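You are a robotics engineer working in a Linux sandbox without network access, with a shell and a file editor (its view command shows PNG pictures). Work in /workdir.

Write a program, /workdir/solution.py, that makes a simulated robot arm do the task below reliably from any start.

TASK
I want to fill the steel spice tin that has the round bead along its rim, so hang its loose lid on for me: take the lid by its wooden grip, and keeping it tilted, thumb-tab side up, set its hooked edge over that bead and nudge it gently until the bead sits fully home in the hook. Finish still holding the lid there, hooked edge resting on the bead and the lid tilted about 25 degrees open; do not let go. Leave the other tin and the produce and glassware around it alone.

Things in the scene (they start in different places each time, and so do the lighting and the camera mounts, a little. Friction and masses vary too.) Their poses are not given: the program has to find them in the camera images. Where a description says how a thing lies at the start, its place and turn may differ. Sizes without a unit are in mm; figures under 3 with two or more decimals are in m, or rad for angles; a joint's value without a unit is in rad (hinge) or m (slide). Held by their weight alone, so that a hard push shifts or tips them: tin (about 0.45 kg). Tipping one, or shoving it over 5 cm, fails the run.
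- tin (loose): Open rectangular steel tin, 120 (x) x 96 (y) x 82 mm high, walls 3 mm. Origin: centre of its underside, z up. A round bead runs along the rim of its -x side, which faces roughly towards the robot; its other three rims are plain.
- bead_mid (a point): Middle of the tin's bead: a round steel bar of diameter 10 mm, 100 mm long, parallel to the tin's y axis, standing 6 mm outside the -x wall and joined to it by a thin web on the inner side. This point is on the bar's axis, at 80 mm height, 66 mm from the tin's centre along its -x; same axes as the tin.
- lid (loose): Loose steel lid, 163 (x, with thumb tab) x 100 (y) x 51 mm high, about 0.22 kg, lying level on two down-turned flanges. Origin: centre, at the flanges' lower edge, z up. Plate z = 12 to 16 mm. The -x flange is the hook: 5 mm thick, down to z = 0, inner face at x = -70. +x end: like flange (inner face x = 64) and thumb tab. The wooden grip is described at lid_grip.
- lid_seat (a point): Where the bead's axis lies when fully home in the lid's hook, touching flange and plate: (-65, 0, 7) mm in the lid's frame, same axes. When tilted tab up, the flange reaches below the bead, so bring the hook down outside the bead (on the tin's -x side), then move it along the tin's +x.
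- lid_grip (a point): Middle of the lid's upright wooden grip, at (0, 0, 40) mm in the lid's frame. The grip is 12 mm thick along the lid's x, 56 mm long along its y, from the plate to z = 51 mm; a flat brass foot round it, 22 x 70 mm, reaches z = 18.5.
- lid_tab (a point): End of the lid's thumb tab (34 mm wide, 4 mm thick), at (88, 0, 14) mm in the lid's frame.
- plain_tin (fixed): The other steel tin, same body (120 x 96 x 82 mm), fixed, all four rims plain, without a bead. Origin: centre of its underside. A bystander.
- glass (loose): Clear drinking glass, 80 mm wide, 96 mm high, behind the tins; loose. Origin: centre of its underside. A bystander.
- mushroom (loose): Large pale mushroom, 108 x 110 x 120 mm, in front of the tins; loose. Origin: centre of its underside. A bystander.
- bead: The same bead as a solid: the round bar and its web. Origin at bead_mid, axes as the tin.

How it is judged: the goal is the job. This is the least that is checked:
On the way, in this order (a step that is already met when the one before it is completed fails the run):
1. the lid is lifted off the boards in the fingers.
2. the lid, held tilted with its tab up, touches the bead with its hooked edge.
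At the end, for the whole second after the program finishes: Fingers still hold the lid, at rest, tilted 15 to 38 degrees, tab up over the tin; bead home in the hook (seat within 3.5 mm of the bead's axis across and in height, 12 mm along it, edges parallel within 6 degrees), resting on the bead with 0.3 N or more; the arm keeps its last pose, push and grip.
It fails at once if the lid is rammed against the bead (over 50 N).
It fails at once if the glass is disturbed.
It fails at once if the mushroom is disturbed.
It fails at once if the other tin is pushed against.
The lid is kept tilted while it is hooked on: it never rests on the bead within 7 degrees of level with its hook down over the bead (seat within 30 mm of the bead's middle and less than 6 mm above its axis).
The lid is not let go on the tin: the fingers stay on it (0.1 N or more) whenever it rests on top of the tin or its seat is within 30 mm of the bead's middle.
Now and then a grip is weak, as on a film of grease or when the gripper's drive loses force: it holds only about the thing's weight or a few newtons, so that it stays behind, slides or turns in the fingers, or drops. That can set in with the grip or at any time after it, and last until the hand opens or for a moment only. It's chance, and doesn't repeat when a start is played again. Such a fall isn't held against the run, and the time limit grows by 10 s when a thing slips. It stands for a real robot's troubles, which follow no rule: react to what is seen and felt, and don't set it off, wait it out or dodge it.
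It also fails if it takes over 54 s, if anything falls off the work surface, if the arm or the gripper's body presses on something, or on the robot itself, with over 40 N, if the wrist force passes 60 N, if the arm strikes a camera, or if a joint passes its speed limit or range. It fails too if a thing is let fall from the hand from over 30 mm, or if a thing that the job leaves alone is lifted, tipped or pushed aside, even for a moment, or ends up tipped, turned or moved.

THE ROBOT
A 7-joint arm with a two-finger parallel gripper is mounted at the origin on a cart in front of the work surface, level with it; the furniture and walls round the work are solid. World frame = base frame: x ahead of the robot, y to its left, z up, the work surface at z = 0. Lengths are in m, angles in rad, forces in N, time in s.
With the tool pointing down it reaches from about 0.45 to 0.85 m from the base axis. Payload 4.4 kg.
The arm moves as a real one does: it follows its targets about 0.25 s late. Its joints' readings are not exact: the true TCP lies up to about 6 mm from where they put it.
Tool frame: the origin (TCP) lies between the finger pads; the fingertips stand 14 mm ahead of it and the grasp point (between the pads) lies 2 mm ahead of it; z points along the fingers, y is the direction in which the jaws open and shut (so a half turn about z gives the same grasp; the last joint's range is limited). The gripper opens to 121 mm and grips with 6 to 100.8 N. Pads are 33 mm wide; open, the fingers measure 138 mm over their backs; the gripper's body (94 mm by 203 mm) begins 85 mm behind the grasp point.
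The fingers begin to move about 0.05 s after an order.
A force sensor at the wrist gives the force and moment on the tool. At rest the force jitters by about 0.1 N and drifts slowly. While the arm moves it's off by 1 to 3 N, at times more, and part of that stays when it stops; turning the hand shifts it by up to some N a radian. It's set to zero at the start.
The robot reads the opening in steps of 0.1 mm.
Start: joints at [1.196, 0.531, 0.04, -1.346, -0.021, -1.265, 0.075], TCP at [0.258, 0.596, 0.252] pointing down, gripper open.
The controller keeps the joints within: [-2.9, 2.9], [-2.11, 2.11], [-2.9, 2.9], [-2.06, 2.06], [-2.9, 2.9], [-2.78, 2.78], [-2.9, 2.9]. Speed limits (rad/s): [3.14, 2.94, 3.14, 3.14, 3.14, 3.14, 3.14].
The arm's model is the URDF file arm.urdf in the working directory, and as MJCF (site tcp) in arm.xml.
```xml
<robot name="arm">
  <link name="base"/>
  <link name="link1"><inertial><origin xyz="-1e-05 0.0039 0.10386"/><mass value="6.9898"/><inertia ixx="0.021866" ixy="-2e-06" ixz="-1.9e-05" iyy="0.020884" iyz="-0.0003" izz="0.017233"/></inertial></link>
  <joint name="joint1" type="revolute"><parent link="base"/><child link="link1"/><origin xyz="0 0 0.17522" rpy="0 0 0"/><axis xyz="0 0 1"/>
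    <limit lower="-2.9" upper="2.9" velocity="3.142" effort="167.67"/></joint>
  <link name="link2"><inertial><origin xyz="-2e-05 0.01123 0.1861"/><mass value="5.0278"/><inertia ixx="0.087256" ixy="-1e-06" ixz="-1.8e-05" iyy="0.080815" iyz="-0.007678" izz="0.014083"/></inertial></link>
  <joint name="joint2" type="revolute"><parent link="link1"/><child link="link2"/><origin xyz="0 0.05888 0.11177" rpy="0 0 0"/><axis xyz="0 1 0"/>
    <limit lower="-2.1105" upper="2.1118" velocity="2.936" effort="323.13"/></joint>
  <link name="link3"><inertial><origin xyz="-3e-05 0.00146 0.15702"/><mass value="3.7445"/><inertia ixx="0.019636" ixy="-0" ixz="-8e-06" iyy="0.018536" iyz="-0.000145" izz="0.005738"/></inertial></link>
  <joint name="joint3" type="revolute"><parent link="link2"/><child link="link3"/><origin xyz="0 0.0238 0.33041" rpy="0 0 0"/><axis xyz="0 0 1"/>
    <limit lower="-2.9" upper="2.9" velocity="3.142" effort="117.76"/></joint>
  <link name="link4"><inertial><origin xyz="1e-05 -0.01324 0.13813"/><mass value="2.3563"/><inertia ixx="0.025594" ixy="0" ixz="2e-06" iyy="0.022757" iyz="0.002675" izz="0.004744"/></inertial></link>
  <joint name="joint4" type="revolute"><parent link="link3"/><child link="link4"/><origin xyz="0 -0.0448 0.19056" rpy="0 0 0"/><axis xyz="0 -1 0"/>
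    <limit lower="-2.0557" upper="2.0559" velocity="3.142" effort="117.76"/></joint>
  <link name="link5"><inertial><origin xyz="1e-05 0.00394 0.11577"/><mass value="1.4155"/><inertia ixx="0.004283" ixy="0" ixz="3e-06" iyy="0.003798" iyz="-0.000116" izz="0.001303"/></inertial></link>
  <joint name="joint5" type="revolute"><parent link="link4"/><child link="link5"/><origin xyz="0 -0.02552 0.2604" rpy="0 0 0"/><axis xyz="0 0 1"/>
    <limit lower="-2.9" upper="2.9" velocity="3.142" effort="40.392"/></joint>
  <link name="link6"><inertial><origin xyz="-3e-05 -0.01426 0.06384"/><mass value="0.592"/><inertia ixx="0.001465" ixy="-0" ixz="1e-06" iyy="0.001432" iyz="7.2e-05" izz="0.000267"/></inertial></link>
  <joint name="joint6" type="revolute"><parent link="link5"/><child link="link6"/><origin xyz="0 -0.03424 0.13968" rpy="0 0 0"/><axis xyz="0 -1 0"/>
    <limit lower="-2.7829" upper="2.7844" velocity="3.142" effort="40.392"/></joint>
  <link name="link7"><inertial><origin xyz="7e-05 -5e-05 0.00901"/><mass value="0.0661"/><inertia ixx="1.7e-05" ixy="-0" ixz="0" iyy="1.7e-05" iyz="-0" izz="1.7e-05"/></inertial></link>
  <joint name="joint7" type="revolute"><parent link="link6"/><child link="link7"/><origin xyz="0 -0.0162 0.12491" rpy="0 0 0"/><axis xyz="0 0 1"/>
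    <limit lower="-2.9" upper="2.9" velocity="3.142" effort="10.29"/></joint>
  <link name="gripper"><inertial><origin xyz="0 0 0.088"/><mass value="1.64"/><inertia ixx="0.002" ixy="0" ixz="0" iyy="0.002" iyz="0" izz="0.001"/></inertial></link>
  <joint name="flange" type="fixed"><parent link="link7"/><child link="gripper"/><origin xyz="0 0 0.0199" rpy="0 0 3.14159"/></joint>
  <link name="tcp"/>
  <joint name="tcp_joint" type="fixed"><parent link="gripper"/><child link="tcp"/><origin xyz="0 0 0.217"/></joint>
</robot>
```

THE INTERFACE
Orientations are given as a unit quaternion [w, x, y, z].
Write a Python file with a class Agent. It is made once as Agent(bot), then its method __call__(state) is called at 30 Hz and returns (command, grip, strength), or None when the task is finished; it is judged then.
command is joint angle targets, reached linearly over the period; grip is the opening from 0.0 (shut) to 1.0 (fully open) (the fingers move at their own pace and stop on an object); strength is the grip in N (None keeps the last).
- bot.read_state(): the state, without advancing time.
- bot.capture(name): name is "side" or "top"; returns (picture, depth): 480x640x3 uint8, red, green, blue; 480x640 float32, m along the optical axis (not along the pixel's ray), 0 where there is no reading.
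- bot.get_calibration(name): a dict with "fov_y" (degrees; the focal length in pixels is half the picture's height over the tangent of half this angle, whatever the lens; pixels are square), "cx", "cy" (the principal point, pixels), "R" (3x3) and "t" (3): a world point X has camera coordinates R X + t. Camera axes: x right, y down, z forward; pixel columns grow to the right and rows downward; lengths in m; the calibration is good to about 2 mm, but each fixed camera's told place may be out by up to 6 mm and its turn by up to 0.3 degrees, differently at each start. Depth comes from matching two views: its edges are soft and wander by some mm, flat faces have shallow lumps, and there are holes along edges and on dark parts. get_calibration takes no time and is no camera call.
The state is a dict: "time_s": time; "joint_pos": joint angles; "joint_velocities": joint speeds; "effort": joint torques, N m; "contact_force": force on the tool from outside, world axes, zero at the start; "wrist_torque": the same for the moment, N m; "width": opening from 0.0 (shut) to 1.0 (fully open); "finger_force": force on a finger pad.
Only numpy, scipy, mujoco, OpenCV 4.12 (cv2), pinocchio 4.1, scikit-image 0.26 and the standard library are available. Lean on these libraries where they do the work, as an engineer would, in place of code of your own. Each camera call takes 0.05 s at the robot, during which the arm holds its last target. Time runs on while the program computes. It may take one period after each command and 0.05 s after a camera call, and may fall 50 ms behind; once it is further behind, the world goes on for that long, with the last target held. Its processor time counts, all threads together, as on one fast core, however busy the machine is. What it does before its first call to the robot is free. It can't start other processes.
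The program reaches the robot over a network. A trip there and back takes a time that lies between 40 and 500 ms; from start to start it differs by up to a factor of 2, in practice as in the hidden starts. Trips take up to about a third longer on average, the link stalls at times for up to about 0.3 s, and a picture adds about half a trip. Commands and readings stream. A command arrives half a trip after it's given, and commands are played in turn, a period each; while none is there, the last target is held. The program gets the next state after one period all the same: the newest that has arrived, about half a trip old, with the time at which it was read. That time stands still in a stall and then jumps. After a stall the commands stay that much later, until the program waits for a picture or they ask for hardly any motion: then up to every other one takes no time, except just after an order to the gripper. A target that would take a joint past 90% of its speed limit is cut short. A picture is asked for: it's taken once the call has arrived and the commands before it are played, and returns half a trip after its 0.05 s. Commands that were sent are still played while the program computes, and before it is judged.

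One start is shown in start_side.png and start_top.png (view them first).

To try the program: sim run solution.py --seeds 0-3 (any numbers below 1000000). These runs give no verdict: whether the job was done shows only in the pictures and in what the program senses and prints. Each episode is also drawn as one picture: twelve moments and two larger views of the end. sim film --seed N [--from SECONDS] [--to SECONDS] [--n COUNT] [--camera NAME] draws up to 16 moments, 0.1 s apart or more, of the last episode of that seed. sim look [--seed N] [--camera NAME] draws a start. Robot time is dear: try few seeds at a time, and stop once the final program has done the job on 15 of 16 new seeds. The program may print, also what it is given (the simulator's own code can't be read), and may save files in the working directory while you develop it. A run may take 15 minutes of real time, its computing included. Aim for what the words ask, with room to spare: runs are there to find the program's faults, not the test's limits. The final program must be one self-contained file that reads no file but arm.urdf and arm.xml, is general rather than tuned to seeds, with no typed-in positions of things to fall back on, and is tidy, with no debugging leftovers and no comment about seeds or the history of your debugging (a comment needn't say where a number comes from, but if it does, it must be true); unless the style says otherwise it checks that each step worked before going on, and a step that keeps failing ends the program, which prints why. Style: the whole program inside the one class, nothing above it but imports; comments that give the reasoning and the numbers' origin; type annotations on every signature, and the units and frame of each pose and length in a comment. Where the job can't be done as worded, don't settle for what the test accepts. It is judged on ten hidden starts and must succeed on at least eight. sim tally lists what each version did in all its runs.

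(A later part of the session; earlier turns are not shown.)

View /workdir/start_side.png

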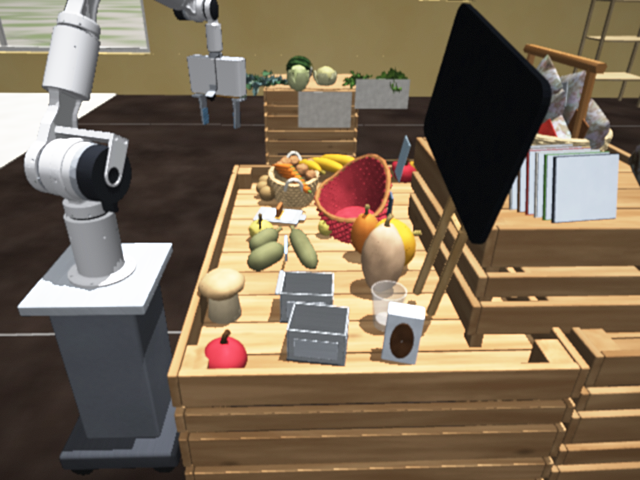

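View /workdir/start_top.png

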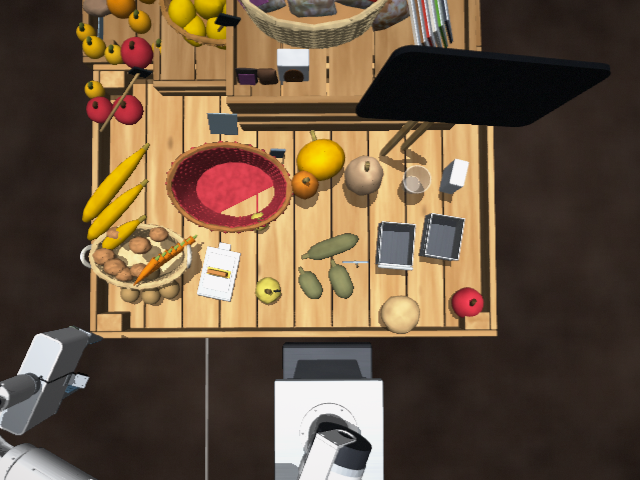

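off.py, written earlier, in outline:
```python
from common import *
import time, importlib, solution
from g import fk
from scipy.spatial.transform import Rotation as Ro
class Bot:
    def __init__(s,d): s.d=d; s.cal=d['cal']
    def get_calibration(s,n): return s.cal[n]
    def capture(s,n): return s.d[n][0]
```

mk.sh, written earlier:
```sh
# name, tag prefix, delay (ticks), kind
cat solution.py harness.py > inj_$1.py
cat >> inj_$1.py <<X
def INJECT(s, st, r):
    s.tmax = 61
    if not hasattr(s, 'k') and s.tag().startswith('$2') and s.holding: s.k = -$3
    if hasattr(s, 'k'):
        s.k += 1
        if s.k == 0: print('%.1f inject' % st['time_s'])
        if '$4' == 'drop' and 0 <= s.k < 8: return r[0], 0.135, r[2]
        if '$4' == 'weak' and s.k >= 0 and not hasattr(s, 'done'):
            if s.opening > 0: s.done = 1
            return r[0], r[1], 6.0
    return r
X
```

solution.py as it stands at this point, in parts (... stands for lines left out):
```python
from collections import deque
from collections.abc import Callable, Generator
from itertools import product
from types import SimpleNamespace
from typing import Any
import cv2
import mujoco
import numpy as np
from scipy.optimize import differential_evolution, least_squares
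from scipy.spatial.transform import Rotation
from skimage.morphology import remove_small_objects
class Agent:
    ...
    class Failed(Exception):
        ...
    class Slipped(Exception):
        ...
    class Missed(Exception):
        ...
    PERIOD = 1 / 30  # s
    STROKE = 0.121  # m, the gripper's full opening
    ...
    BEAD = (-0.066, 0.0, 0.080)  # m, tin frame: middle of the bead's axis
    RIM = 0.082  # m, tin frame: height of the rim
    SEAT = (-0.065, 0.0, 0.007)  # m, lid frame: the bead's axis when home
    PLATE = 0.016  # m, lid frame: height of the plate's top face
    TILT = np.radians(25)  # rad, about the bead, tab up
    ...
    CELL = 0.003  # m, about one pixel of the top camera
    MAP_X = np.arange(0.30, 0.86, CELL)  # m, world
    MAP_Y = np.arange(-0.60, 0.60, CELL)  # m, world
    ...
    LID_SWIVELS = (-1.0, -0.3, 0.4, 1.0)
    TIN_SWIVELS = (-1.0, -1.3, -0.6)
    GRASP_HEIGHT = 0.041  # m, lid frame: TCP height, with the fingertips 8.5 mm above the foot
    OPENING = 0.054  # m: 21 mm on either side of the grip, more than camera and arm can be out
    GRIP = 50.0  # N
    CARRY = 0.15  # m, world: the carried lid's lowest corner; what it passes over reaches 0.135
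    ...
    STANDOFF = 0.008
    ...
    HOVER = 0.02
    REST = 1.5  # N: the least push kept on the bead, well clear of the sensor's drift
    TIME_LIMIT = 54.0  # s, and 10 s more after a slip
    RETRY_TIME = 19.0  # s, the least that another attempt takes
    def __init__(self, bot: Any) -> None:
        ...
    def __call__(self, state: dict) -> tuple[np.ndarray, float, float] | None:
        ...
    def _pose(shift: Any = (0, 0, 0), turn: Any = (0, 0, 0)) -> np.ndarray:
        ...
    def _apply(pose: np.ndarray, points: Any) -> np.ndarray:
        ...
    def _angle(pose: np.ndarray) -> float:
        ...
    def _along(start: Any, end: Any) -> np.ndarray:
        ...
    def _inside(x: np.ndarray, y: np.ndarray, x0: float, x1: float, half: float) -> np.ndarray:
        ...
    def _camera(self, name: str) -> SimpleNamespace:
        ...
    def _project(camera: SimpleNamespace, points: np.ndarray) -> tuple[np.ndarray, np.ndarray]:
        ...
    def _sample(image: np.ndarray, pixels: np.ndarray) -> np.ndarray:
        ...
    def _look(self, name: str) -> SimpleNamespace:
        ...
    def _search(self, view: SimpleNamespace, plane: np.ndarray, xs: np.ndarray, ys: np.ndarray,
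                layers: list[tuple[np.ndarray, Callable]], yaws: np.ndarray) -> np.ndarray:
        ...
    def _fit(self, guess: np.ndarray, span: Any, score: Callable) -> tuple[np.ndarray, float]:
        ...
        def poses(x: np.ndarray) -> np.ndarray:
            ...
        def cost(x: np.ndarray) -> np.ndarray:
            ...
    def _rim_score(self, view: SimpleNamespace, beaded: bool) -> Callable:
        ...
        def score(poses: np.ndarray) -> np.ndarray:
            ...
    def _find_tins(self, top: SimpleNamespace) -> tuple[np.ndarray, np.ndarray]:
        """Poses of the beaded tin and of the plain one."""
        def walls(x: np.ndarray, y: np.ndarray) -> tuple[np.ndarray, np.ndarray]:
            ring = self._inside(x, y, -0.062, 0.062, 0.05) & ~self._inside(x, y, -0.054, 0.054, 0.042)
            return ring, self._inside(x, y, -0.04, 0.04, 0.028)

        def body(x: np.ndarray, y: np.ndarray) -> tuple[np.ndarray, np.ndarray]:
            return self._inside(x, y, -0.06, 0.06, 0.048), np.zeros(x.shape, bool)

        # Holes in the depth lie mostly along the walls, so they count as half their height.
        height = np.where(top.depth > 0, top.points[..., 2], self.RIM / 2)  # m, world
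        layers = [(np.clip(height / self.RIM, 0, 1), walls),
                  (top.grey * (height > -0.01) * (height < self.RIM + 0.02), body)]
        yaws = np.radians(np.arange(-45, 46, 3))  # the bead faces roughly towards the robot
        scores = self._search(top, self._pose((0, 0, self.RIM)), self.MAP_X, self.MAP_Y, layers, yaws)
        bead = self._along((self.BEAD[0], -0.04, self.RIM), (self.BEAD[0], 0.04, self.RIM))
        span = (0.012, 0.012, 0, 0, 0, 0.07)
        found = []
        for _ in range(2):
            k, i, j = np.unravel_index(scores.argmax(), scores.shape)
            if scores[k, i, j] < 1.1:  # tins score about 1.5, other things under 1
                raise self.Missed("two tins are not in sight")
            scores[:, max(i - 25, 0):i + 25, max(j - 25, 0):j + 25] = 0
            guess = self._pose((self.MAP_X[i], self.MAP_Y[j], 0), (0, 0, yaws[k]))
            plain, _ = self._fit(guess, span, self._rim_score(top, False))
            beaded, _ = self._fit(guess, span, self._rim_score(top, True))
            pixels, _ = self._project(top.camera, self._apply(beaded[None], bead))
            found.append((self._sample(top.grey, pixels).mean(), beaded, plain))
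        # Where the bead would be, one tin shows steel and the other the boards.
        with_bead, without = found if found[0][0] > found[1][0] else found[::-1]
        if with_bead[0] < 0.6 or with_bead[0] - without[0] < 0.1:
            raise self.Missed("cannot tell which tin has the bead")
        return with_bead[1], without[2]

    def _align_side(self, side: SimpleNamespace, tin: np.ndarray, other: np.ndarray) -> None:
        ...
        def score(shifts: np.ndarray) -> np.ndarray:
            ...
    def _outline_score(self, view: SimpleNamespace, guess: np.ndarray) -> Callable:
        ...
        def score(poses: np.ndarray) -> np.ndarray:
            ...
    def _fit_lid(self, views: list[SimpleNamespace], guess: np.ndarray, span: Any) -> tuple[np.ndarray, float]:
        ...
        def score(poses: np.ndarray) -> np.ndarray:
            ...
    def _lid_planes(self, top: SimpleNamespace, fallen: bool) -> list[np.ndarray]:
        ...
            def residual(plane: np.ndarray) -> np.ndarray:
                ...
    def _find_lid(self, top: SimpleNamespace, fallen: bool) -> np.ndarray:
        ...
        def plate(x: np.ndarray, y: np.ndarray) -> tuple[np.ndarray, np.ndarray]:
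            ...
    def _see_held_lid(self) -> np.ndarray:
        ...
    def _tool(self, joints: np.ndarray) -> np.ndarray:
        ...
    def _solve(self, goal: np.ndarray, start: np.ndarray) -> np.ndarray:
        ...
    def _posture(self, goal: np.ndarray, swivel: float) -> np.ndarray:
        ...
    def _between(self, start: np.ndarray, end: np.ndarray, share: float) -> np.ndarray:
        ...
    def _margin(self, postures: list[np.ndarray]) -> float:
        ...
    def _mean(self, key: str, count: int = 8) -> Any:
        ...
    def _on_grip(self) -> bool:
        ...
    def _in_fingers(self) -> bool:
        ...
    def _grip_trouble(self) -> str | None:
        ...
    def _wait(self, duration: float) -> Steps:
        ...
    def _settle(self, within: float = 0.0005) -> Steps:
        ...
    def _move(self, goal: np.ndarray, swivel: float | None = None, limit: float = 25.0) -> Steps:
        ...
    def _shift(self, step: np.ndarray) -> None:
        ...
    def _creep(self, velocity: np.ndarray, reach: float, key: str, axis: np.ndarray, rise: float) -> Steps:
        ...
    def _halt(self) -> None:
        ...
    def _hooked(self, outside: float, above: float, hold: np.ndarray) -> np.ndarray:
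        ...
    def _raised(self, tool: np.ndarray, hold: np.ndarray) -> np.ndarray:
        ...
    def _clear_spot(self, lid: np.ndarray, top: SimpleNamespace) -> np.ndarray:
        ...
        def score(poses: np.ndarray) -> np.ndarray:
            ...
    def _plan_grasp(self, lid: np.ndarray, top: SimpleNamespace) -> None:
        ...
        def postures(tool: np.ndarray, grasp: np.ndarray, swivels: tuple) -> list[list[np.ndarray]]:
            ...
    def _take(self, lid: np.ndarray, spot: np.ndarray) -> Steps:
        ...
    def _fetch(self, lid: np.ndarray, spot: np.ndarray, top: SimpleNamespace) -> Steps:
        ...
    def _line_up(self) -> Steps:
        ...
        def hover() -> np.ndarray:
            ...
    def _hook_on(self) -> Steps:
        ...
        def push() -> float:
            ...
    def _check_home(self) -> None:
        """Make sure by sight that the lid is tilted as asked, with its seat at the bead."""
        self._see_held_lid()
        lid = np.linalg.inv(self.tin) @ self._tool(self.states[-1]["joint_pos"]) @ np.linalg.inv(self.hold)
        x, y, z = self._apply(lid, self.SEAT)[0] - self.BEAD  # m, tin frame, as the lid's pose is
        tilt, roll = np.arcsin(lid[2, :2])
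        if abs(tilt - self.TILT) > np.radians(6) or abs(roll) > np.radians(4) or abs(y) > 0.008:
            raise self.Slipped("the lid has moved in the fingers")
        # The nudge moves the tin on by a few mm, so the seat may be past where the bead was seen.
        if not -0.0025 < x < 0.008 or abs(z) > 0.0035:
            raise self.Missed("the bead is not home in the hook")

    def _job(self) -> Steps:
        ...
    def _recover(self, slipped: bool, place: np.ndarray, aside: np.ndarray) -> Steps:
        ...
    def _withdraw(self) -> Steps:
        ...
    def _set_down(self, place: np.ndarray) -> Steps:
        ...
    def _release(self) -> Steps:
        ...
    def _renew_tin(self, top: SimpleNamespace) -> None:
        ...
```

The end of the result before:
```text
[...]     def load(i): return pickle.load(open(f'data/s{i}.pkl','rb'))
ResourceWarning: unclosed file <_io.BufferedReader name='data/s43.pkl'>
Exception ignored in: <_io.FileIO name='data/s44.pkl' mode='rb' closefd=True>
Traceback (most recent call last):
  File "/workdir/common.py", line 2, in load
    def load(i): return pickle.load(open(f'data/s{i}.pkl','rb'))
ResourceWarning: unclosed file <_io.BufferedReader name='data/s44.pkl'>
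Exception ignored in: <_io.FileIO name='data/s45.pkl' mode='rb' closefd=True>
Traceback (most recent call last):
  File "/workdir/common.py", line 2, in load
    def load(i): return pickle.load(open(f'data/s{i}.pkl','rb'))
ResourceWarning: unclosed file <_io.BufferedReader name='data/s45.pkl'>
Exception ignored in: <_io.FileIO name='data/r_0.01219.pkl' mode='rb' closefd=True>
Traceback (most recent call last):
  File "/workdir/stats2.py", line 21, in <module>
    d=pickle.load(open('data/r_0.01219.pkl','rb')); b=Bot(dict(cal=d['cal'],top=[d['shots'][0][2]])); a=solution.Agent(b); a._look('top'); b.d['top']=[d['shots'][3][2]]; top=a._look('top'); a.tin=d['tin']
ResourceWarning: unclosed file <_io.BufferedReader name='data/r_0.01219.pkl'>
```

```bash
cd /workdir; cat > stats3.py <<'E'
from off import *
import re
seeds=sorted(int(re.findall(r'\d+',f)[0]) for f in glob.glob('data/s*.pkl')); R=[]
for s in seeds:
    d=load(s); a=solution.Agent(Bot(d)); top=a._look('top'); side=a._look('side'); tins=a._find_tins(top); r=[]
    bead=a._along((-.066,-.04,.082),(-.066,.04,.082)); rim=a._along((.0585,-.04,.082),(.0585,.04,.082))
    for T in tins:
        span=(.012,.012,0,0,0,.07); P,sp=a._fit(T,span,a._rim_score(top,False)); B,sb=a._fit(T,span,a._rim_score(top,True))
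        px,_=a._project(top.camera,a._apply(B[None],bead)); Z=a._sample(np.where(top.depth>0,top.points[...,2],np.nan).astype(np.float32),px)
        r+=[a._sample(top.grey,px).mean(),a._sample(top.steel,px).mean(),np.nanmedian(Z)*1e3,sb-sp,np.isnan(Z).mean()]
    R.append(r); print(s,np.array(r[:5]).round(2),np.array(r[5:]).round(2),v6(tins[1])[[0,1,5]])
R=np.array(R); print(np.nanmin(R,0),np.nanmax(R,0),np.nanmin(R[:,:5]-R[:,5:],0))
E
python stats3.py 2>/dev/null
```

```text
0 [  1.   109.5   76.8    8.51   0.05] [ 0.01 -3.07  3.06 -6.9   0.15] [ 548.3 -328.1    7.2]
1 [  0.97 102.21  77.44   8.09   0.3 ] [ 0.02  3.44  3.41 -6.06  0.15] [ 573.5 -183.9   -3. ]
2 [  0.99 107.71  67.97   8.54   0.25] [ 0.64 30.9  19.46 -2.52  0.25] [ 577.4 -324.   -14.2]
3 [  1.   102.42  79.23   7.92   0.  ] [ 0.02  2.74 17.17 -5.57  0.35] [ 556.2 -205.8  -10.9]
4 [  1.   108.7   74.71   8.38   0.  ] [ 0.12  5.55  8.72 -4.88  0.2 ] [ 565.6 -358.5  -10.7]
5 [  0.99 109.12  77.64   8.36   0.  ] [ 0.48 20.69 12.68 -4.2   0.05] [ 584.7 -183.3  -14.8]
6 [  0.99 105.56  78.16   8.37   0.3 ] [ 0.19 11.94 15.87 -3.82  0.2 ] [ 586.3 -339.2   -5.3]
7 [ 1.   98.94 74.68  7.61  0.  ] [ 0.01 -2.22  6.86 -6.35  0.1 ] [ 567.4 -175.9   10.4]
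10 [  1.   110.13  63.33   7.36   0.3 ] [ 0.01 -4.97  4.24 -7.33  0.2 ] [ 580.8 -334.9   10.9]
11 [  1.   111.98  80.47   8.67   0.05] [ 0.86 37.06 45.8  -2.19  0.45] [ 583.3 -348.2  -11.7]
12 [  1.   109.13  74.9    8.32   0.  ] [ 0.53 23.45 25.88 -4.17  0.5 ] [ 597.6 -187.4  -12.7]
13 [  1.   107.78  75.37   8.71   0.35] [ 0.15 12.87  5.26 -3.53  0.  ] [ 577.9 -184.   -16. ]
14 [  1.   111.73  78.88   8.92   0.2 ] [ 0.03  3.13  2.27 -6.63  0.2 ] [ 567.5 -190.7    7. ]
15 [  0.98 106.99  75.98   9.18   0.2 ] [ 0.11  4.47  7.09 -4.92  0.15] [ 572.4 -347.8   -4. ]
16 [  1.   108.9   76.28   9.03   0.05] [ 0.02  0.45 11.06 -6.95  0.25] [ 598.1 -213.8   11.4]
17 [ 0.88 91.53 76.67  5.44  0.2 ] [ 0.01  0.97  5.06 -6.22  0.  ] [ 574.7 -344.5    3.7]
18 [  1.   107.63  74.12   7.98   0.3 ] [ 0.02 -0.59  1.92 -7.03  0.2 ] [ 526.8 -189.3    2.2]
19 [  1.   108.29  75.67   8.03   0.25] [ 0.02 -0.17  1.54 -6.11  0.15] [ 537.5 -184.1    0.9]
20 [  1.   102.09  74.05   7.09   0.4 ] [ 0.03  2.54  4.99 -6.14  0.15] [ 587.  -221.2   15.8]
21 [  1.   103.78  75.74   7.36   0.  ] [ 0.63 21.33  9.81 -3.63  0.2 ] [ 606.1 -358.3  -10. ]
22 [  1.   112.58  72.95   9.92   0.25] [ 0.01 -2.84 -1.52 -7.12  0.2 ] [ 540.1 -194.    10.6]
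23 [  0.98 108.47  75.99   7.2    0.  ] [ 0.61 30.95 12.57 -2.49  0.2 ] [ 590.8 -368.2   -9.3]
24 [  0.98 101.04  73.14   8.67   0.3 ] [ 0.   -2.75 12.84 -5.93  0.25] [ 505.8 -175.1  -12.9]
25 [  1.   107.97  76.23   8.06   0.15] [ 0.    0.46 12.05 -6.48  0.15] [ 592.5 -355.1    9.5]
26 [  1.   108.32  78.52   8.39   0.  ] [ 0.73 39.28 23.68 -1.43  0.05] [ 590.6 -336.7  -10.9]
27 [  1.   112.85  77.17   8.72   0.3 ] [ 0.03  3.69  6.35 -6.38  0.4 ] [ 535.7 -227.    -9.6]
28 [  1.   108.76  78.27   8.34   0.05] [ 0.   -5.96 -0.73 -7.16  0.  ] [ 536.5 -347.7   14.7]
29 [  1.   117.76  67.46   8.83   0.3 ] [ 0.06  7.17  8.24 -5.23  0.4 ] [ 600.  -350.5   -3.5]
30 [  1.   109.9   75.59   8.16   0.25] [ 0.8  29.42 28.39 -2.65  0.25] [ 571.7 -365.7  -12.4]
31 [  1.   110.74  69.89   8.33   0.05] [ 0.73 24.79 19.09 -4.04  0.1 ] [ 595.  -227.7  -10.6]
32 [  1.   102.91  77.41   8.27   0.1 ] [ 0.03  0.22  0.06 -6.29  0.25] [ 549.8 -157.6    5.4]
33 [  1.   105.97  76.61   8.42   0.05] [ 0.   -1.19  4.4  -6.32  0.  ] [ 583.8 -168.     1.5]
34 [  0.95 104.58  78.02   7.93   0.  ] [ 0.   -7.16  4.21 -6.28  0.15] [ 548.6 -346.8   12.9]
35 [ 1.   97.92 76.98  8.07  0.2 ] [ 0.02 -0.32  5.1  -6.27  0.25] [ 587.6 -176.5   13.3]
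36 [  1.   112.93  67.76   8.61   0.1 ] [ 0.   -3.49  4.63 -7.    0.  ] [ 571.2 -347.3   12.2]
37 [  1.   105.41  76.48   8.5    0.1 ] [ 0.72 31.52 31.81 -2.51  0.35] [ 619.4 -201.4  -13.9]
38 [  1.   105.02  74.81   8.46   0.2 ] [ 0.   -4.11  8.55 -7.81  0.5 ] [ 565.3 -364.2    0.1]
39 [  1.   113.58  76.57   9.47   0.  ] [ 0.05  7.78 11.77 -5.24  0.2 ] [ 560.7 -209.2   -8.5]
40 [  1.   104.75  78.48   8.11   0.  ] [ 0.01  0.49  8.28 -6.    0.15] [ 522.1 -190.8   -5.2]
41 [  1.   105.03  76.34   7.02   0.2 ] [ 0.03  3.61 15.26 -5.06  0.25] [ 597.7 -346.     3.5]
42 [  1.   104.64  77.98   7.86   0.  ] [ 0.   -2.87  3.41 -6.42  0.15] [ 543.2 -356.4    9.1]
43 [  0.97 108.7   75.57   7.43   0.3 ] [ 0.04  1.41  3.34 -5.45  0.15] [ 570.2 -352.8   -7.1]
44 [  0.97 108.05  76.26   7.34   0.  ] [ 0.2  14.09 12.43 -4.48  0.1 ] [ 608.5 -335.3   -5. ]
45 [ 1.   98.07 72.    6.07  0.25] [ 0.   -0.25  0.57 -7.08  0.  ] [ 557.2 -353.3    3.2]
[ 0.876 91.527 63.332  5.444  0.     0.    -7.162 -1.524 -7.805  0.   ] [  1.    117.763  80.467   9.918   0.4     0.861  39.275  45.802  -1.429   0.5  ] [ 0.139 69.042 34.665  9.69  -0.5  ]
```

```bash
cd /workdir; python - <<'E'
s=open('solution.py').read()
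def rep(a,b):
    global s
    assert s.count(a)==1,a
    s=s.replace(a,b)
rep('''        span = (0.012, 0.012, 0, 0, 0, 0.07)
        found = []''','''        # Where the bead would be, one tin is grey, bright and as high as its rim: about 1 each.
        # The other shows the boards there, or at most its dim outer wall.
        beadlike = top.grey + top.steel / 100 + np.clip(height / self.RIM, 0, 1)
        span = (0.012, 0.012, 0, 0, 0, 0.07)  # m and rad, tin frame
        found = []''')
rep("self._sample(top.grey, pixels).mean(), beaded","self._sample(beadlike, pixels).mean(), beaded")
rep("        # Where the bead would be, one tin shows steel and the other the boards.\n","")
rep("with_bead[0] < 0.6 or with_bead[0] - without[0] < 0.1","with_bead[0] < 1.6 or with_bead[0] - without[0] < 0.25")
rep("abs(z) > 0.0035","abs(z) > 0.0045")
rep("        # The nudge moves the tin on by a few mm, so the seat may be past where the bead was seen.\n","        # The nudge moves the tin on by a few mm, so the seat may be past where the bead was seen.\n        # In height, the push that is felt says more than the cameras, which are given some slack.\n")
open('solution.py','w').write(s)
E
bash mk.sh a fetc.take 40 drop; bash mk.sh b line.move 62 drop; bash mk.sh c hook.cree 110 drop; bash mk.sh d hook.cree 130 weak
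(sim run inj_a.py --seeds 14 > a.txt & sim run inj_b.py --seeds 15 > b.txt & sim run inj_c.py --seeds 17 > c.txt & sim run inj_d.py --seeds 16 > d.txt & wait); cat a.txt b.txt c.txt d.txt
```

```bash
cd /workdir; sed -n '1,110p' solution.py; echo ......; sed -n '/def _see_held_lid/,$p' solution.py | head -c 24000
```

```text
seed 14: ran (39.23 s, 2.1 s of it while the program computed)
  peaks (forces smoothed over 0.04 s; joint_speed as a share of its limit): {'wrist_N': 7.59, 'joint_speed': 0.58}
  printed:
    6.9 inject
    Trying again: the lid has turned in the fingers.
    22.4 change [ 1.5 -5.5 -1.1 -1.1  0.3  0. ] score 0.76 seat [28.5 -5.  75.6 -1.   0.3  0.1]
    24.5 change [ 0.1  0.8 -0.5 -0.1  0.1  0.5] score 0.63 seat [ 1.7  0.3 21.3 -0.1  0.   0.5]
    27.6 creep contact_force False at 17.6 cmd 20.7
    30.6 creep wrist_torque True at 7.3 cmd 8.6
    35.1 creep contact_force True at 4.1 cmd 4.6
    35.9 change [-0.1  0.4 -0.1  0.4  0.2  0.3] score 0.66 seat [ 1.1 -0.  -1.6  0.4  0.2  0.3]
    The lid is held open, with the bead home in its hook.
    end 36.6 push [6.4 6.5 6.2 6.5 6.4] swivel -1.0 -1.0 q [-0.17  0.88 -1.   -1.62  1.29 -1.17 -0.23]
    file data/r_0.03355.pkl
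seed 14 drawn, picture: /workdir/pics/film_64_14.png
1 run
seed 15: ran (37.18 s, 1.88 s of it while the program computed)
  peaks (forces smoothed over 0.04 s; joint_speed as a share of its limit): {'wrist_N': 6.93, 'joint_speed': 0.58}
  printed:
    9.2 inject
    Trying again: the lid has turned in the fingers.
    Trying again: the lid has left the fingers.
    21.7 change [ 3.5  0.8  1.9  0.9  0.5 -0.1] score 0.67 seat [30.3  0.4 78.7  0.8  0.6 -0.2]
    23.8 change [-0.5 -0.1 -1.5  0.4  0.6 -0.1] score 0.66 seat [ 1.1  0.1 21.   0.4  0.6 -0.1]
    27.1 creep contact_force False at 17.1 cmd 20.7
    30.5 creep wrist_torque True at 8.2 cmd 9.4
    33.0 creep contact_force True at 1.9 cmd 2.3
    33.8 change [-1.6 -0.  -0.9  0.5  1.2  0.5] score 0.64 seat [ 0.6 -0.7  1.   0.5  1.2  0.5]
    The lid is held open, with the bead home in its hook.
    end 34.6 push [5.  5.  5.1 5.1 4.9] swivel -1.0 -1.0 q [ 0.37  0.74 -1.   -1.87  1.22 -0.69  0.52]
    file data/r_0.02729.pkl
seed 15 drawn, picture: /workdir/pics/film_66_15.png
1 run
seed 17: ran (43.96 s, 1.88 s of it while the program computed)
  peaks (forces smoothed over 0.04 s; joint_speed as a share of its limit): {'wrist_N': 36.35, 'joint_speed': 0.58}
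  printed:
    9.3 change [-2.5 -0.4  3.8 -0.5  0.6  0.3] score 0.73 seat [24.3 -0.4 81.1 -0.5  0.6  0.3]
    11.4 change [-0.   0.7 -0.2  0.3  0.4  0.2] score 0.66 seat [ 1.6  0.7 22.   0.4  0.4  0.2]
    14.2 creep contact_force False at 17.7 cmd 20.7
    15.8 inject
    Trying again: the lid has turned in the fingers.
    22.2 creep contact_force True at 2.0 cmd 6.3
    28.9 change [-2.9  0.2  3.7 -0.3  0.5 -0.5] score 0.71 seat [24.   1.2 80.7 -0.3  0.5 -0.5]
    31.1 change [ 0.  -0.7 -0.2 -0.2  0.9  0.3] score 0.67 seat [ 1.7 -0.8 22.5 -0.2  0.9  0.3]
    34.3 creep contact_force False at 17.6 cmd 20.7
    37.4 creep wrist_torque True at 8.0 cmd 9.2
    39.8 creep contact_force True at 1.7 cmd 2.1
    40.6 change [-0.6  0.4 -0.4  0.2  0.9  0.4] score 0.65 seat [ 1.3 -0.2  1.4  0.2  0.9  0.4]
    The lid is held open, with the bead home in its hook.
    end 41.4 push [5.4 5.  5.3 5.2 5.4] swivel -1.0 -1.0 q [ 0.24  0.81 -1.   -1.75  1.27 -0.85  0.31]
    file data/r_0.03106.pkl
seed 17 drawn, picture: /workdir/pics/film_63_17.png
1 run
seed 16: ran (23.82 s, 1.31 s of it while the program computed)
  peaks (forces smoothed over 0.04 s; joint_speed as a share of its limit): {'wrist_N': 6.09, 'joint_speed': 0.4}
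  printed:
    10.0 change [-0.5 -5.   1.  -0.   0.2 -0.2] score 0.74 seat [26.4 -4.4 77.7 -0.   0.2 -0.2]
    12.1 change [-0.3  0.1 -0.7  0.3  0.1  0.1] score 0.74 seat [ 1.3  0.2 21.1  0.3  0.1  0.1]
    15.5 creep contact_force False at 17.5 cmd 20.7
    17.7 inject
    18.5 creep wrist_torque True at 7.5 cmd 8.7
    19.8 creep contact_force True at 0.3 cmd 0.8
    20.6 change [-0.9 -0.1 -3.8  0.5  1.8 -0. ] score 0.73 seat [ 0.6 -0.1  0.3  0.5  1.8 -0. ]
    The lid is held open, with the bead home in its hook.
    end 21.3 push [2.2 8.3 8.2 8.1 8.3] swivel -1.0 -1.0 q [-0.12  0.91 -1.   -1.55  1.29 -1.04  0.13]
    file data/r_0.01776.pkl
seed 16 drawn, picture: /workdir/pics/film_65_16.png
1 run
```

```text
from collections import deque
from collections.abc import Callable, Generator
from itertools import product
from types import SimpleNamespace
from typing import Any

import cv2
import mujoco
import numpy as np
from scipy.optimize import differential_evolution, least_squares
from scipy.spatial.transform import Rotation
from skimage.morphology import remove_small_objects


class Agent:
    """Hangs the loose lid on the beaded tin and keeps holding it there.

    Lengths are in m, angles in rad, forces in N, moments in N m and times in s. A pose is a
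    4x4 matrix, in the world (base) frame unless its comment says otherwise. The job is written
    as generators, in which each yield is one control period.
    """

    class Failed(Exception):
        """The job cannot go on."""

    class Slipped(Exception):
        """The grip is weak, or the lid has turned in the fingers or left them."""

    class Missed(Exception):
        """A step did not have the expected effect, and may be tried again."""

    Steps = Generator[None, None, Any]

    PERIOD = 1 / 30  # s
    STROKE = 0.121  # m, the gripper's full opening

    # From the task's description of the parts.
    BEAD = (-0.066, 0.0, 0.080)  # m, tin frame: middle of the bead's axis
    RIM = 0.082  # m, tin frame: height of the rim
    SEAT = (-0.065, 0.0, 0.007)  # m, lid frame: the bead's axis when home
    PLATE = 0.016  # m, lid frame: height of the plate's top face
    TILT = np.radians(25)  # rad, about the bead, tab up

    # Map on which things are searched for: the arm's reach in front of it.
    CELL = 0.003  # m, about one pixel of the top camera
    MAP_X = np.arange(0.30, 0.86, CELL)  # m, world
    MAP_Y = np.arange(-0.60, 0.60, CELL)  # m, world

    # rad: angles to hold joint 3 at, best first. Swinging the elbow out moves the shoulder away
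    # from the tin; without that, the tilted hand is too near the base for the elbow's range.
    # Other angles turn the wrist, for when the last joint would be at its limit.
    LID_SWIVELS = (-1.0, -0.3, 0.4, 1.0)
    TIN_SWIVELS = (-1.0, -1.3, -0.6)
    GRASP_HEIGHT = 0.041  # m, lid frame: TCP height, with the fingertips 8.5 mm above the foot
    OPENING = 0.054  # m: 21 mm on either side of the grip, more than camera and arm can be out
    GRIP = 50.0  # N
    CARRY = 0.15  # m, world: the carried lid's lowest corner; what it passes over reaches 0.135
    # m, tin frame: how far outside its home the hook comes down. The tilted flange needs 3.5 mm
    # to pass the bead; much more would bring it near the mushroom.
    STANDOFF = 0.008
    # m, tin frame: the seat's height over the bead's axis that keeps the hook 4 mm above the bead.
    HOVER = 0.02
    REST = 1.5  # N: the least push kept on the bead, well clear of the sensor's drift
    TIME_LIMIT = 54.0  # s, and 10 s more after a slip
    RETRY_TIME = 19.0  # s, the least that another attempt takes

    def __init__(self, bot: Any) -> None:
        self.bot = bot
        self.model = mujoco.MjModel.from_xml_path("arm.xml")
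        self.data = mujoco.MjData(self.model)
        self.cameras = {name: self._camera(name) for name in ("top", "side")}
        self.limits = self.model.jnt_range - np.sign(self.model.jnt_range) * 0.02  # rad
        self.states: deque[dict] = deque(maxlen=8)  # the latest distinct readings
        self.fresh = True  # false while the link stalls
        self.target = np.zeros(7)  # rad, the commanded joints
        self.opening = self.OPENING  # m, commanded
        self.strength = self.GRIP  # N, commanded
        self.holding = False  # whether the grip is being watched
        self.rescuing = False  # whether a grip known to be bad is being set down
        self.hooking = False  # whether the hook is down beside the bead
        self.lid_swivel, self.tin_swivel = self.LID_SWIVELS[0], self.TIN_SWIVELS[0]  # rad
        self.tin = np.eye(4)  # pose of the beaded tin
        self.grasp = np.eye(4)  # pose of the tool in the lid's frame, as planned
        self.hold = np.eye(4)  # the same as seen over the tin, camera and arm errors included
        self.job = self._job()

    def __call__(self, state: dict) -> tuple[np.ndarray, float, float] | None:
        self.fresh = not self.states or state["time_s"] > self.states[-1]["time_s"]
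        if self.fresh:
            self.states.append(state)
        try:
            next(self.job)
        except StopIteration:
            return None
        except (self.Failed, self.Slipped, self.Missed) as reason:
            print(f"Stopped: {reason}.")
            return None
        return self.target.copy(), self.opening / self.STROKE, self.strength

    # ------------------------------------------------------------------ geometry

    @staticmethod
    def _pose(shift: Any = (0, 0, 0), turn: Any = (0, 0, 0)) -> np.ndarray:
        """Pose(s) from a shift (m) and a rotation vector (rad), in the frame they are given in."""
        shift = np.asarray(shift, float)
        pose = np.tile(np.eye(4), shift.shape[:-1] + (1, 1))
        pose[..., :3, :3] = Rotation.from_rotvec(turn).as_matrix()
        pose[..., :3, 3] = shift
        return pose

......
    def _see_held_lid(self) -> np.ndarray:
        """Update the hold from both cameras; returns the lid's move in it (pose, lid frame)."""
        views = [self._look(name) for name in self.cameras]
        expected = self._tool(self.states[-1]["joint_pos"]) @ np.linalg.inv(self.hold)
        # The flat pads leave the lid free to turn mainly about its x, the jaws' direction.
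        lid, score = self._fit_lid(views, expected, (0.02, 0.025, 0.018, 0.25, 0.1, 0.06))
        if score < 0.4:  # a lid that is found scores about 0.7
            raise self.Slipped("the lid is not where the fingers should hold it")
        change = np.linalg.inv(expected) @ lid
        turn = Rotation.from_matrix(change[:3, :3]).as_rotvec()
        # The fit's turn is good to a degree or so: only a clear turn beats the arm's own reading.
        change = self._pose(change[:3, 3], turn * (np.abs(turn) > np.radians(2.5)))
        self.hold = np.linalg.inv(change) @ self.hold
        return change

    # ------------------------------------------------------------------ arm

    def _tool(self, joints: np.ndarray) -> np.ndarray:
        """Pose of the tool at these joint angles (rad)."""
        self.data.qpos[:] = joints
        mujoco.mj_kinematics(self.model, self.data)
        pose = np.eye(4)
        pose[:3, :3] = self.data.site("tcp").xmat.reshape(3, 3)
        pose[:3, 3] = self.data.site("tcp").xpos
        return pose

    def _solve(self, goal: np.ndarray, start: np.ndarray) -> np.ndarray:
        """Joint angles (rad) for a tool pose, by Newton steps that leave joint 3 as it starts."""
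        joints, free, jacobian = start.copy(), np.arange(7) != 2, np.zeros((6, 7))
        for _ in range(60):
            pose = self._tool(joints)
            turn = Rotation.from_matrix(goal[:3, :3] @ pose[:3, :3].T).as_rotvec()
            error = np.r_[goal[:3, 3] - pose[:3, 3], turn]
            if np.abs(error).max() < 1e-5:
                return joints
            mujoco.mj_comPos(self.model, self.data)
            mujoco.mj_jacSite(self.model, self.data, jacobian[:3], jacobian[3:], self.model.site("tcp").id)
            step = np.linalg.lstsq(jacobian[:, free], error)[0]
            joints[free] += step / max(1, np.abs(step).max() / 0.3)
        raise self.Failed("a pose is out of the arm's reach")

    def _posture(self, goal: np.ndarray, swivel: float) -> np.ndarray:
        """Joint angles (rad) for a tool pose, with the elbow up and joint 3 at the swivel (rad)."""
        # Start near the answer: hand down, facing the goal, and already turned the right way.
        bearing = np.arctan2(goal[1, 3], goal[0, 3])
        start = np.array([bearing - 0.65 * swivel, 0.6, swivel, -1.7, -0.7 * swivel, -1.0, 0])
        turn = self._tool(start)[:3, :3].T @ goal[:3, :3]
        start[6] = np.arctan2(turn[1, 0], turn[0, 0])
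        joints = self._solve(goal, start)
        joints[6] = (joints[6] + np.pi) % (2 * np.pi) - np.pi
        return joints

    def _between(self, start: np.ndarray, end: np.ndarray, share: float) -> np.ndarray:
        """Joint angles (rad) part of the way along a straight line of the TCP between two postures.

        The hand's turn follows the blend of the joints, so the last joint goes round the right way.
        """
        blend = start + share * (end - start)
        pose = self._tool(blend)
        pose[:3, 3] = (1 - share) * self._tool(start)[:3, 3] + share * self._tool(end)[:3, 3]
        return self._solve(pose, blend)

    def _margin(self, postures: list[np.ndarray]) -> float:
        """The least distance (rad) of any joint from its limit on the way through these postures."""
        path = np.array([self._between(a, b, share)
                         for a, b in zip(postures, postures[1:]) for share in np.linspace(0, 1, 6)])
        return min((path - self.limits[:, 0]).min(), (self.limits[:, 1] - path).min())

    def _mean(self, key: str, count: int = 8) -> Any:
        """The mean of the latest readings of one sensor."""
        return np.mean([state[key] for state in list(self.states)[-count:]], axis=0)

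    def _on_grip(self) -> bool:
        """Whether the fingers stand as far apart as the 12 mm wooden grip is thick."""
        return abs(self._mean("width", 2) * self.STROKE - 0.012) < 0.003

    def _in_fingers(self) -> bool:
        """Whether the fingers are closed on something like the grip, straight or askew."""
        return self.opening == 0 and 0.006 < self._mean("width", 2) * self.STROKE < 0.03

    def _grip_trouble(self) -> str | None:
        """What is felt to be wrong with the grip, if anything."""
        if not self.holding:
            return None
        if not self._in_fingers():
            return "the lid has left the fingers"
        if self.rescuing:
            return None
        if not self._on_grip():
            return "the lid has turned in the fingers"
        # With the hook down, resting the lid on the bead is safer than carrying it back in a weak
        # grip, and the last look shows whether it stayed put.
        if not self.hooking and self._mean("finger_force") < 0.25 * self.GRIP:
            return "the grip has gone weak"
        return None

    def _wait(self, duration: float) -> Steps:
        """Hold the target for a time (s), watching the grip."""
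        for _ in range(round(duration / self.PERIOD)):
            yield
            if trouble := self._grip_trouble():
                raise self.Slipped(trouble)

    def _settle(self, within: float = 0.0005) -> Steps:
        """Wait, for at most 1.5 s, until the lagging hand is within a distance (m) of its target."""
        for _ in range(round(1.5 / self.PERIOD)):
            off = self._tool(self.target) - self._tool(self.states[-1]["joint_pos"])
            # A turn of the hand shows at the lid's edges, about 0.1 m out.
            if max(np.linalg.norm(off[:3, 3]), 0.1 * np.abs(off[:3, :3]).max()) < within:
                return
            yield from self._wait(self.PERIOD)

    def _move(self, goal: np.ndarray, swivel: float | None = None, limit: float = 25.0) -> Steps:
        """Move the TCP straight to a tool pose; a change in force over the limit (N) stops it.

        With a swivel (rad) the arm takes a new posture, and without one it keeps the present one.
        """
        start = self.target
        end = self._solve(goal, start) if swivel is None else self._posture(goal, swivel)
        if self._margin([start, end]) < 0:
            raise self.Failed("a move would take a joint past its limit")
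        # A minimum-jerk move peaks at 5.77 d / T^2 and 1.875 d / T. The joints are kept to 1.9 rad/s,
        # well inside their limits, and the lid's acceleration to under a tenth of gravity.
        distance = np.linalg.norm(goal[:3, 3] - self._tool(start)[:3, 3])  # m
        acceleration = 0.8 if self.holding else 1.2  # m/s^2
        duration = max(np.sqrt(5.77 * distance / acceleration), np.abs(end - start).max() * 1.875 / 1.9, 0.2)
        force = self._mean("contact_force")  # N, world
        phase, pace, trouble = 0.0, 1.0, None
        while phase < 1 and pace > 0:
            phase = min(phase + pace * self.PERIOD / duration, 1)
            self.target = self._between(start, end, phase ** 3 * (10 - 15 * phase + 6 * phase ** 2))
            yield
            # Only a growing force counts: a move that ends a contact is not blocked.
            now = self._mean("contact_force", 2)
            if np.linalg.norm(now - force) > limit and np.linalg.norm(now) > np.linalg.norm(force):
                self._halt()
                raise self.Missed("the hand or the lid ran into something")
            if trouble := trouble or self._grip_trouble():
                pace -= self.PERIOD / 0.5  # brake over 0.5 s: a jolt would throw a weakly held lid
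        if trouble:
            raise self.Slipped(trouble)

    def _shift(self, step: np.ndarray) -> None:
        """Shift the target by a small step (m, world)."""
        joints = self._solve(self._pose(step) @ self._tool(self.target), self.target)
        self.target = np.clip(joints, *self.limits.T)

    def _creep(self, velocity: np.ndarray, reach: float, key: str, axis: np.ndarray, rise: float) -> Steps:
        """Move slowly (m/s, world) until a wrist reading rises along an axis (world) by `rise`.

        Returns whether that happened within the reach (m).
        """
        zero = self._mean(key)  # the sensor's offset changes with every faster move
        travelled = 0.0  # m
        while (self._mean(key, 3) - zero) @ axis < rise:
            if travelled > reach:
                return False
            if self.fresh:  # no advance while the link stalls, since nothing is felt then
                self._shift(velocity * self.PERIOD)
                travelled += np.linalg.norm(velocity) * self.PERIOD
            yield from self._wait(self.PERIOD)
        return True

    def _halt(self) -> None:
        """Stop where the arm is, dropping the lead that the target has over it."""
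        self.target = np.clip(self.states[-1]["joint_pos"], *self.limits.T)

    # ------------------------------------------------------------------ the job

    def _hooked(self, outside: float, above: float, hold: np.ndarray) -> np.ndarray:
        """Tool pose with the lid tilted and its seat outside and above the bead (m, tin frame).

        The hold is the tool's pose in the lid's frame.
        """
        seat = self._pose(np.add(self.BEAD, (-outside, 0, above)), (0, -self.TILT, 0))  # tin frame
        return self.tin @ seat @ self._pose(np.negative(self.SEAT)) @ hold

    def _raised(self, tool: np.ndarray, hold: np.ndarray) -> np.ndarray:
        """The tool pose straight above this one that has a lid so held at carrying height."""
        corners = list(product((-0.075, 0.088), (-0.05, 0.05), (0,)))  # m, lid frame
        lowest = self._apply(tool @ np.linalg.inv(hold), corners)[:, 2].min()  # m, world
        return self._pose((0, 0, max(self.CARRY - lowest, 0))) @ tool

    def _clear_spot(self, lid: np.ndarray, top: SimpleNamespace) -> np.ndarray:
        """A pose beside the lid's own from which it can rise without catching on a neighbour.

        Round produce and flared baskets bulge out over the lid's edges.
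        """
        x, y, z = np.moveaxis(self._apply(np.linalg.inv(lid), top.points), -1, 0)  # m, lid frame
        # A neighbour stands above the plate by more than the depth's lumps, and by more again if
        # it looks like the plate. The lid's own grip and stray pixels are none.
        high = (top.depth > 0) & (z > self.PLATE + np.where(top.grey > 0.6, 0.03, 0.012))
        high &= self._inside(x, y, -0.13, 0.14, 0.11) & ~self._inside(x, y, -0.03, 0.03, 0.046)
        points = top.points[remove_small_objects(high, max_size=5)]  # m, world

        def score(poses: np.ndarray) -> np.ndarray:
            # Obstacles are taken straight down onto the plate, since the lid will rise upright.
            x, y, z = np.moveaxis(self._apply(np.linalg.inv(poses), points), -1, 0)  # m, lid frame
            x, y = (a - (z - self.PLATE) * up / lid[2, 2] for a, up in zip((x, y), lid[2]))
            plate = np.maximum(np.abs(x + 0.003) - 0.072, np.abs(y) - 0.05)  # m, outside it
            tab = np.maximum(np.abs(x - 0.07) - 0.018, np.abs(y) - 0.017)  # m, outside it
            # 16 mm covers the depth's soft edges and the lid's shift as the fingers centre it.
            crowding = np.maximum(0.016 - np.minimum(plate, tab), 0) ** 2
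            return -crowding.sum(axis=1) - 0.2 * ((poses - lid)[:, :3, 3] ** 2).sum(axis=1)

        return self._fit(lid, (0.035, 0.035, 0, 0, 0, 0), score)[0]

    def _plan_grasp(self, lid: np.ndarray, top: SimpleNamespace) -> None:
        """Choose a grasp on the lid (pose), and postures, that are clear and work to the end."""
        points = top.points[(top.depth > 0) & (top.points[..., 2] > 0.03)]  # m, world
        points = points[np.linalg.norm(points - lid[:3, 3], axis=1) < 0.3]

        def postures(tool: np.ndarray, grasp: np.ndarray, swivels: tuple) -> list[list[np.ndarray]]:
            """Pairs of joint angles (rad) at a tool pose and above it, with room to spare."""
            pairs = []
            for swivel in swivels:
                try:
                    pair = [self._posture(pose, swivel) for pose in (tool, self._raised(tool, grasp))]
                    if abs(pair[0][6] - pair[1][6]) < 1 and self._margin(pair) > 0.03:
                        pairs.append(pair)
                except self.Failed:
                    continue
            return pairs

        # Upright is best. Leaning about the jaws' direction moves the wrist along the bead, which
        # can give the elbow room or take the gripper's body away from a neighbour.
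        for lean in np.radians([0, 10, -10, 20, -20]):
            options = []
            for sign in (1, -1):
                # A leaning fingertip reaches lower with one corner, so it grips higher.
                grasp = self._pose((0, 0, self.GRASP_HEIGHT + 0.01 * abs(lean)), (lean, 0, 0))
                grasp[:3, :3] = grasp[:3, :3] @ [[0, sign, 0], [sign, 0, 0], [0, 0, -1]]
                # m, tool frame: the gripper's body with its side bracket, as the cameras show it.
                x, y, z = self._apply(np.linalg.inv(lid @ grasp), points).T
                if np.count_nonzero(self._inside(x, y, -0.064, 0.036, 0.106) & (z < -0.09)) > 20:
                    continue
                # 20 mm outside the bead leaves room for the correction that the cameras will give.
                for at_lid, at_tin in product(
                        postures(lid @ grasp, grasp, self.LID_SWIVELS),
                        postures(self._hooked(0.02, 0, grasp), grasp, self.TIN_SWIVELS)):
                    if self._margin([at_lid[1], at_tin[1]]) > 0.02:
                        wrist = max(abs(joints[6]) for joints in at_lid + at_tin)  # rad
                        options.append((wrist, sign, grasp, at_lid[0][2], at_tin[0][2]))
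                        break
            if options:
                _, _, self.grasp, self.lid_swivel, self.tin_swivel = min(options)
                self.hold = self.grasp
                return
        raise self.Failed("no grasp on the lid is clear and within reach")

    def _take(self, lid: np.ndarray, spot: np.ndarray) -> Steps:
        """With the open fingers over the lid (pose), grip it and lift it from a clear spot (pose)."""
        tool = lid @ self.grasp
        yield from self._move(tool, limit=12.0)
        yield from self._settle(0.001)
        # Closing centres the lid. It is done softly, and the arm gives way if the lid is blocked.
        jaw, zero = tool[:3, 1], self._mean("contact_force")
        self.opening, self.strength = 0.0, 15.0
        for _ in range(round(2.5 / self.PERIOD)):
            yield
            if self._on_grip() and self._mean("finger_force", 2) > 0.5:
                break
            push = (self._mean("contact_force", 2) - zero) @ jaw  # N
            if abs(push) > 4:
                self._shift(jaw * np.sign(push) * 0.008 * self.PERIOD)
        else:
            raise self.Missed("the fingers did not close on the grip")
        self.strength = self.GRIP
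        yield from self._wait(0.4)
        self.holding, self.hold = True, self.grasp
        yield from self._wait(self.PERIOD)
        if np.linalg.norm((spot - lid)[:3, 3]) > 0.002:
            yield from self._move(spot @ self._pose((0, 0, 0.004)) @ self.grasp)  # just off the boards
            yield from self._settle(0.003)
        # A lid that stays behind lets the fingers shut, which the move notices.
        yield from self._move(self._raised(self._tool(self.target), self.grasp), limit=15.0)

    def _fetch(self, lid: np.ndarray, spot: np.ndarray, top: SimpleNamespace) -> Steps:
        """Go to the lid (pose), as seen in the top view, and take it by way of a clear spot (pose)."""
        self._plan_grasp(lid, top)
        near = lid @ self.grasp @ self._pose((0, 0, -0.04))  # tool pose, fingertips above the grip
        yield from self._move(self._raised(near, self.grasp), self.lid_swivel)
        yield from self._move(near)
        yield from self._settle(0.004)
        yield from self._take(lid, spot)

    def _line_up(self) -> Steps:
        """From carrying height, bring the tilted lid's hook to just above and outside the bead."""
        def hover() -> np.ndarray:
            """The tool pose for that, by the latest hold."""
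            return self._hooked(self.STANDOFF, self.HOVER, self.hold)

        # Cameras and arm are each out by several mm. Seeing the held lid next to the tin, in the
        # same cameras, cancels both. The first look is from above the mushroom's height.
        yield from self._move(self._raised(hover(), self.hold), self.tin_swivel)
        yield from self._settle()
        self._see_held_lid()
        moved = self.grasp @ np.linalg.inv(self.hold)  # pose, frame of the lid as it was grasped
        if moved[2, 3] < -0.012 or self._angle(moved) > np.radians(12):
            raise self.Slipped("the lid has slid or turned too far in the fingers")
        yield from self._move(self._raised(hover(), self.hold))
        yield from self._move(hover(), limit=8.0)
        yield from self._settle()
        moved = self._see_held_lid()  # pose, frame of the lid at the first look
        if np.linalg.norm(moved[:3, 3]) > 0.005 or self._angle(moved) > np.radians(4):
            raise self.Slipped("the lid is sliding in the fingers")
        yield from self._move(hover())
        yield from self._settle()

    def _hook_on(self) -> Steps:
        """Lower the hook outside the bead, nudge it home, and rest the lid there."""
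        # World directions: along the plate towards the tab, along the bead, and out of the plate.
        slope, bead, normal = (self.tin @ self._pose(turn=(0, -self.TILT, 0)))[:3, :3].T

        # Down until the plate is just off the bead: resting on it would drag the tin along.
        gap = 0.003  # m, between plate and bead; the flange reaches 7 mm past the seat
        above = (gap - self.STANDOFF * np.sin(self.TILT)) / np.cos(self.TILT)  # m, tin frame
        low = self._hooked(self.STANDOFF, above, self.hold)  # tool pose
        down = np.array([0, 0, -0.01])  # m/s, world
        if (yield from self._creep(down, self.HOVER - above, "contact_force", normal, 2.0)):
            self._halt()
            if self._tool(self.target)[2, 3] - low[2, 3] > 0.005:
                raise self.Missed("the lid met the tin before its hook was down")
            yield from self._move(self._pose(gap * normal) @ self._tool(self.target))
        self.hooking = True
        yield from self._settle()
        yield from self._wait(0.2)

        # The tin slides at under 1 N, which is lost in the force reading. The moment shows it
        # well: 0.25 m from the sensor it gives about 0.2 N m, against 0.01 N m of noise.
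        reach = self.STANDOFF / np.cos(self.TILT) + 0.008  # m
        if not (yield from self._creep(0.0035 * slope, reach, "wrist_torque", bead, 0.05)):
            raise self.Missed("the hook did not meet the bead")
        yield from self._wait(0.6)

        # With the flange against the bead, lower the plate onto it. The arm's lag turns the first
        # touch into a push of a few N. It is only ever added to: on turning back, the joints
        # stick for a moment and then lose the contact altogether.
        zero = self._mean("contact_force")  # N, world

        def push() -> float:
            """The bead's force on the plate (N)."""
            return (self._mean("contact_force") - zero) @ normal

        if not (yield from self._creep(-0.0012 * normal, gap + 0.006, "contact_force", normal, 1.0)):
            raise self.Missed("the plate did not meet the bead")
        for _ in range(4):
            yield from self._wait(0.8)
            if push() > self.REST:
                self._check_home()
                yield from self._wait(0.3)
                if push() > self.REST:
                    return
            self._shift(-0.00015 * normal)  # about 2 N more
        raise self.Missed("the lid does not stay on the bead")

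    def _check_home(self) -> None:
        """Make sure by sight that the lid is tilted as asked, with its seat at the bead."""
        self._see_held_lid()
        lid = np.linalg.inv(self.tin) @ self._tool(self.states[-1]["joint_pos"]) @ np.linalg.inv(self.hold)
        x, y, z = self._apply(lid, self.SEAT)[0] - self.BEAD  # m, tin frame, as the lid's pose is
        tilt, roll = np.arcsin(lid[2, :2])
        if abs(tilt - self.TILT) > np.radians(6) or abs(roll) > np.radians(4) or abs(y) > 0.008:
            raise self.Slipped("the lid has moved in the fingers")
        # The nudge moves the tin on by a few mm, so the seat may be past where the bead was seen.
        # In height, the push that is felt says more than the cameras, which are given some slack.
        if not -0.0025 < x < 0.008 or abs(z) > 0.0045:
            raise self.Missed("the bead is not home in the hook")

    def _job(self) -> Steps:
        """Find the things, then take the lid and hang it on, trying again after a slip or a miss."""
        self._halt()
        aside = self._tool(self.target)  # tool pose at the start, out of both cameras' way
        for tries_left in (2, 1, 0):
            try:
                top = self._look("top")
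                self.tin, other = self._find_tins(top)
                lid = self._find_lid(top, fallen=False)
                break
            except self.Missed:
                if not tries_left:
                    raise
        self._align_side(self._look("side"), self.tin, other)

        place = self._clear_spot(lid, top)  # lid pose on the boards, with nothing over it
        get_lid = self._fetch(lid, place, top)
        deadline = self.TIME_LIMIT  # s
        for tries_left in reversed(range(6)):
            try:
                yield from get_lid
                yield from self._line_up()
                yield from self._hook_on()
                print("The lid is held open, with the bead home in its hook.")
                return
            except (self.Slipped, self.Missed) as trouble:
                slipped = isinstance(trouble, self.Slipped)
                if slipped:
                    deadline = self.TIME_LIMIT + 10
                if not tries_left or self.states[-1]["time_s"] + self.RETRY_TIME > deadline:
                    raise
                print(f"Trying again: {trouble}.")
                get_lid = self._recover(slipped, place, aside)

    # ------------------------------------------------------------------ recovery

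    def _recover(self, slipped: bool, place: np.ndarray, aside: np.ndarray) -> Steps:
        """Get back to holding the lid firmly at carrying height, with the tin's pose renewed.

        `place` is a free lid pose on the boards and `aside` a tool pose clear of the cameras' view.
        """
        self.hooking = False
        if not (self.holding and self._in_fingers()):
            # The lid lies somewhere: step aside, find it and take it anew.
            yield from self._release()
            yield from self._withdraw()
            yield from self._move(aside, self.LID_SWIVELS[0])
            yield from self._settle()
            top = self._look("top")
            self._renew_tin(top)
            lid = self._find_lid(top, fallen=True)
            yield from self._fetch(lid, self._clear_spot(lid, top), top)
        elif slipped or self.rescuing:
            # The lid is still held, but badly: squeeze harder, lay it down and grip it anew.
            self.rescuing, self.strength = True, 2 * self.GRIP
            yield from self._set_down(place)
            yield from self._release()
            self._renew_tin(self._look("top"))
            yield from self._take(place, place)
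        else:
            # The grip is sound, so the tin
```

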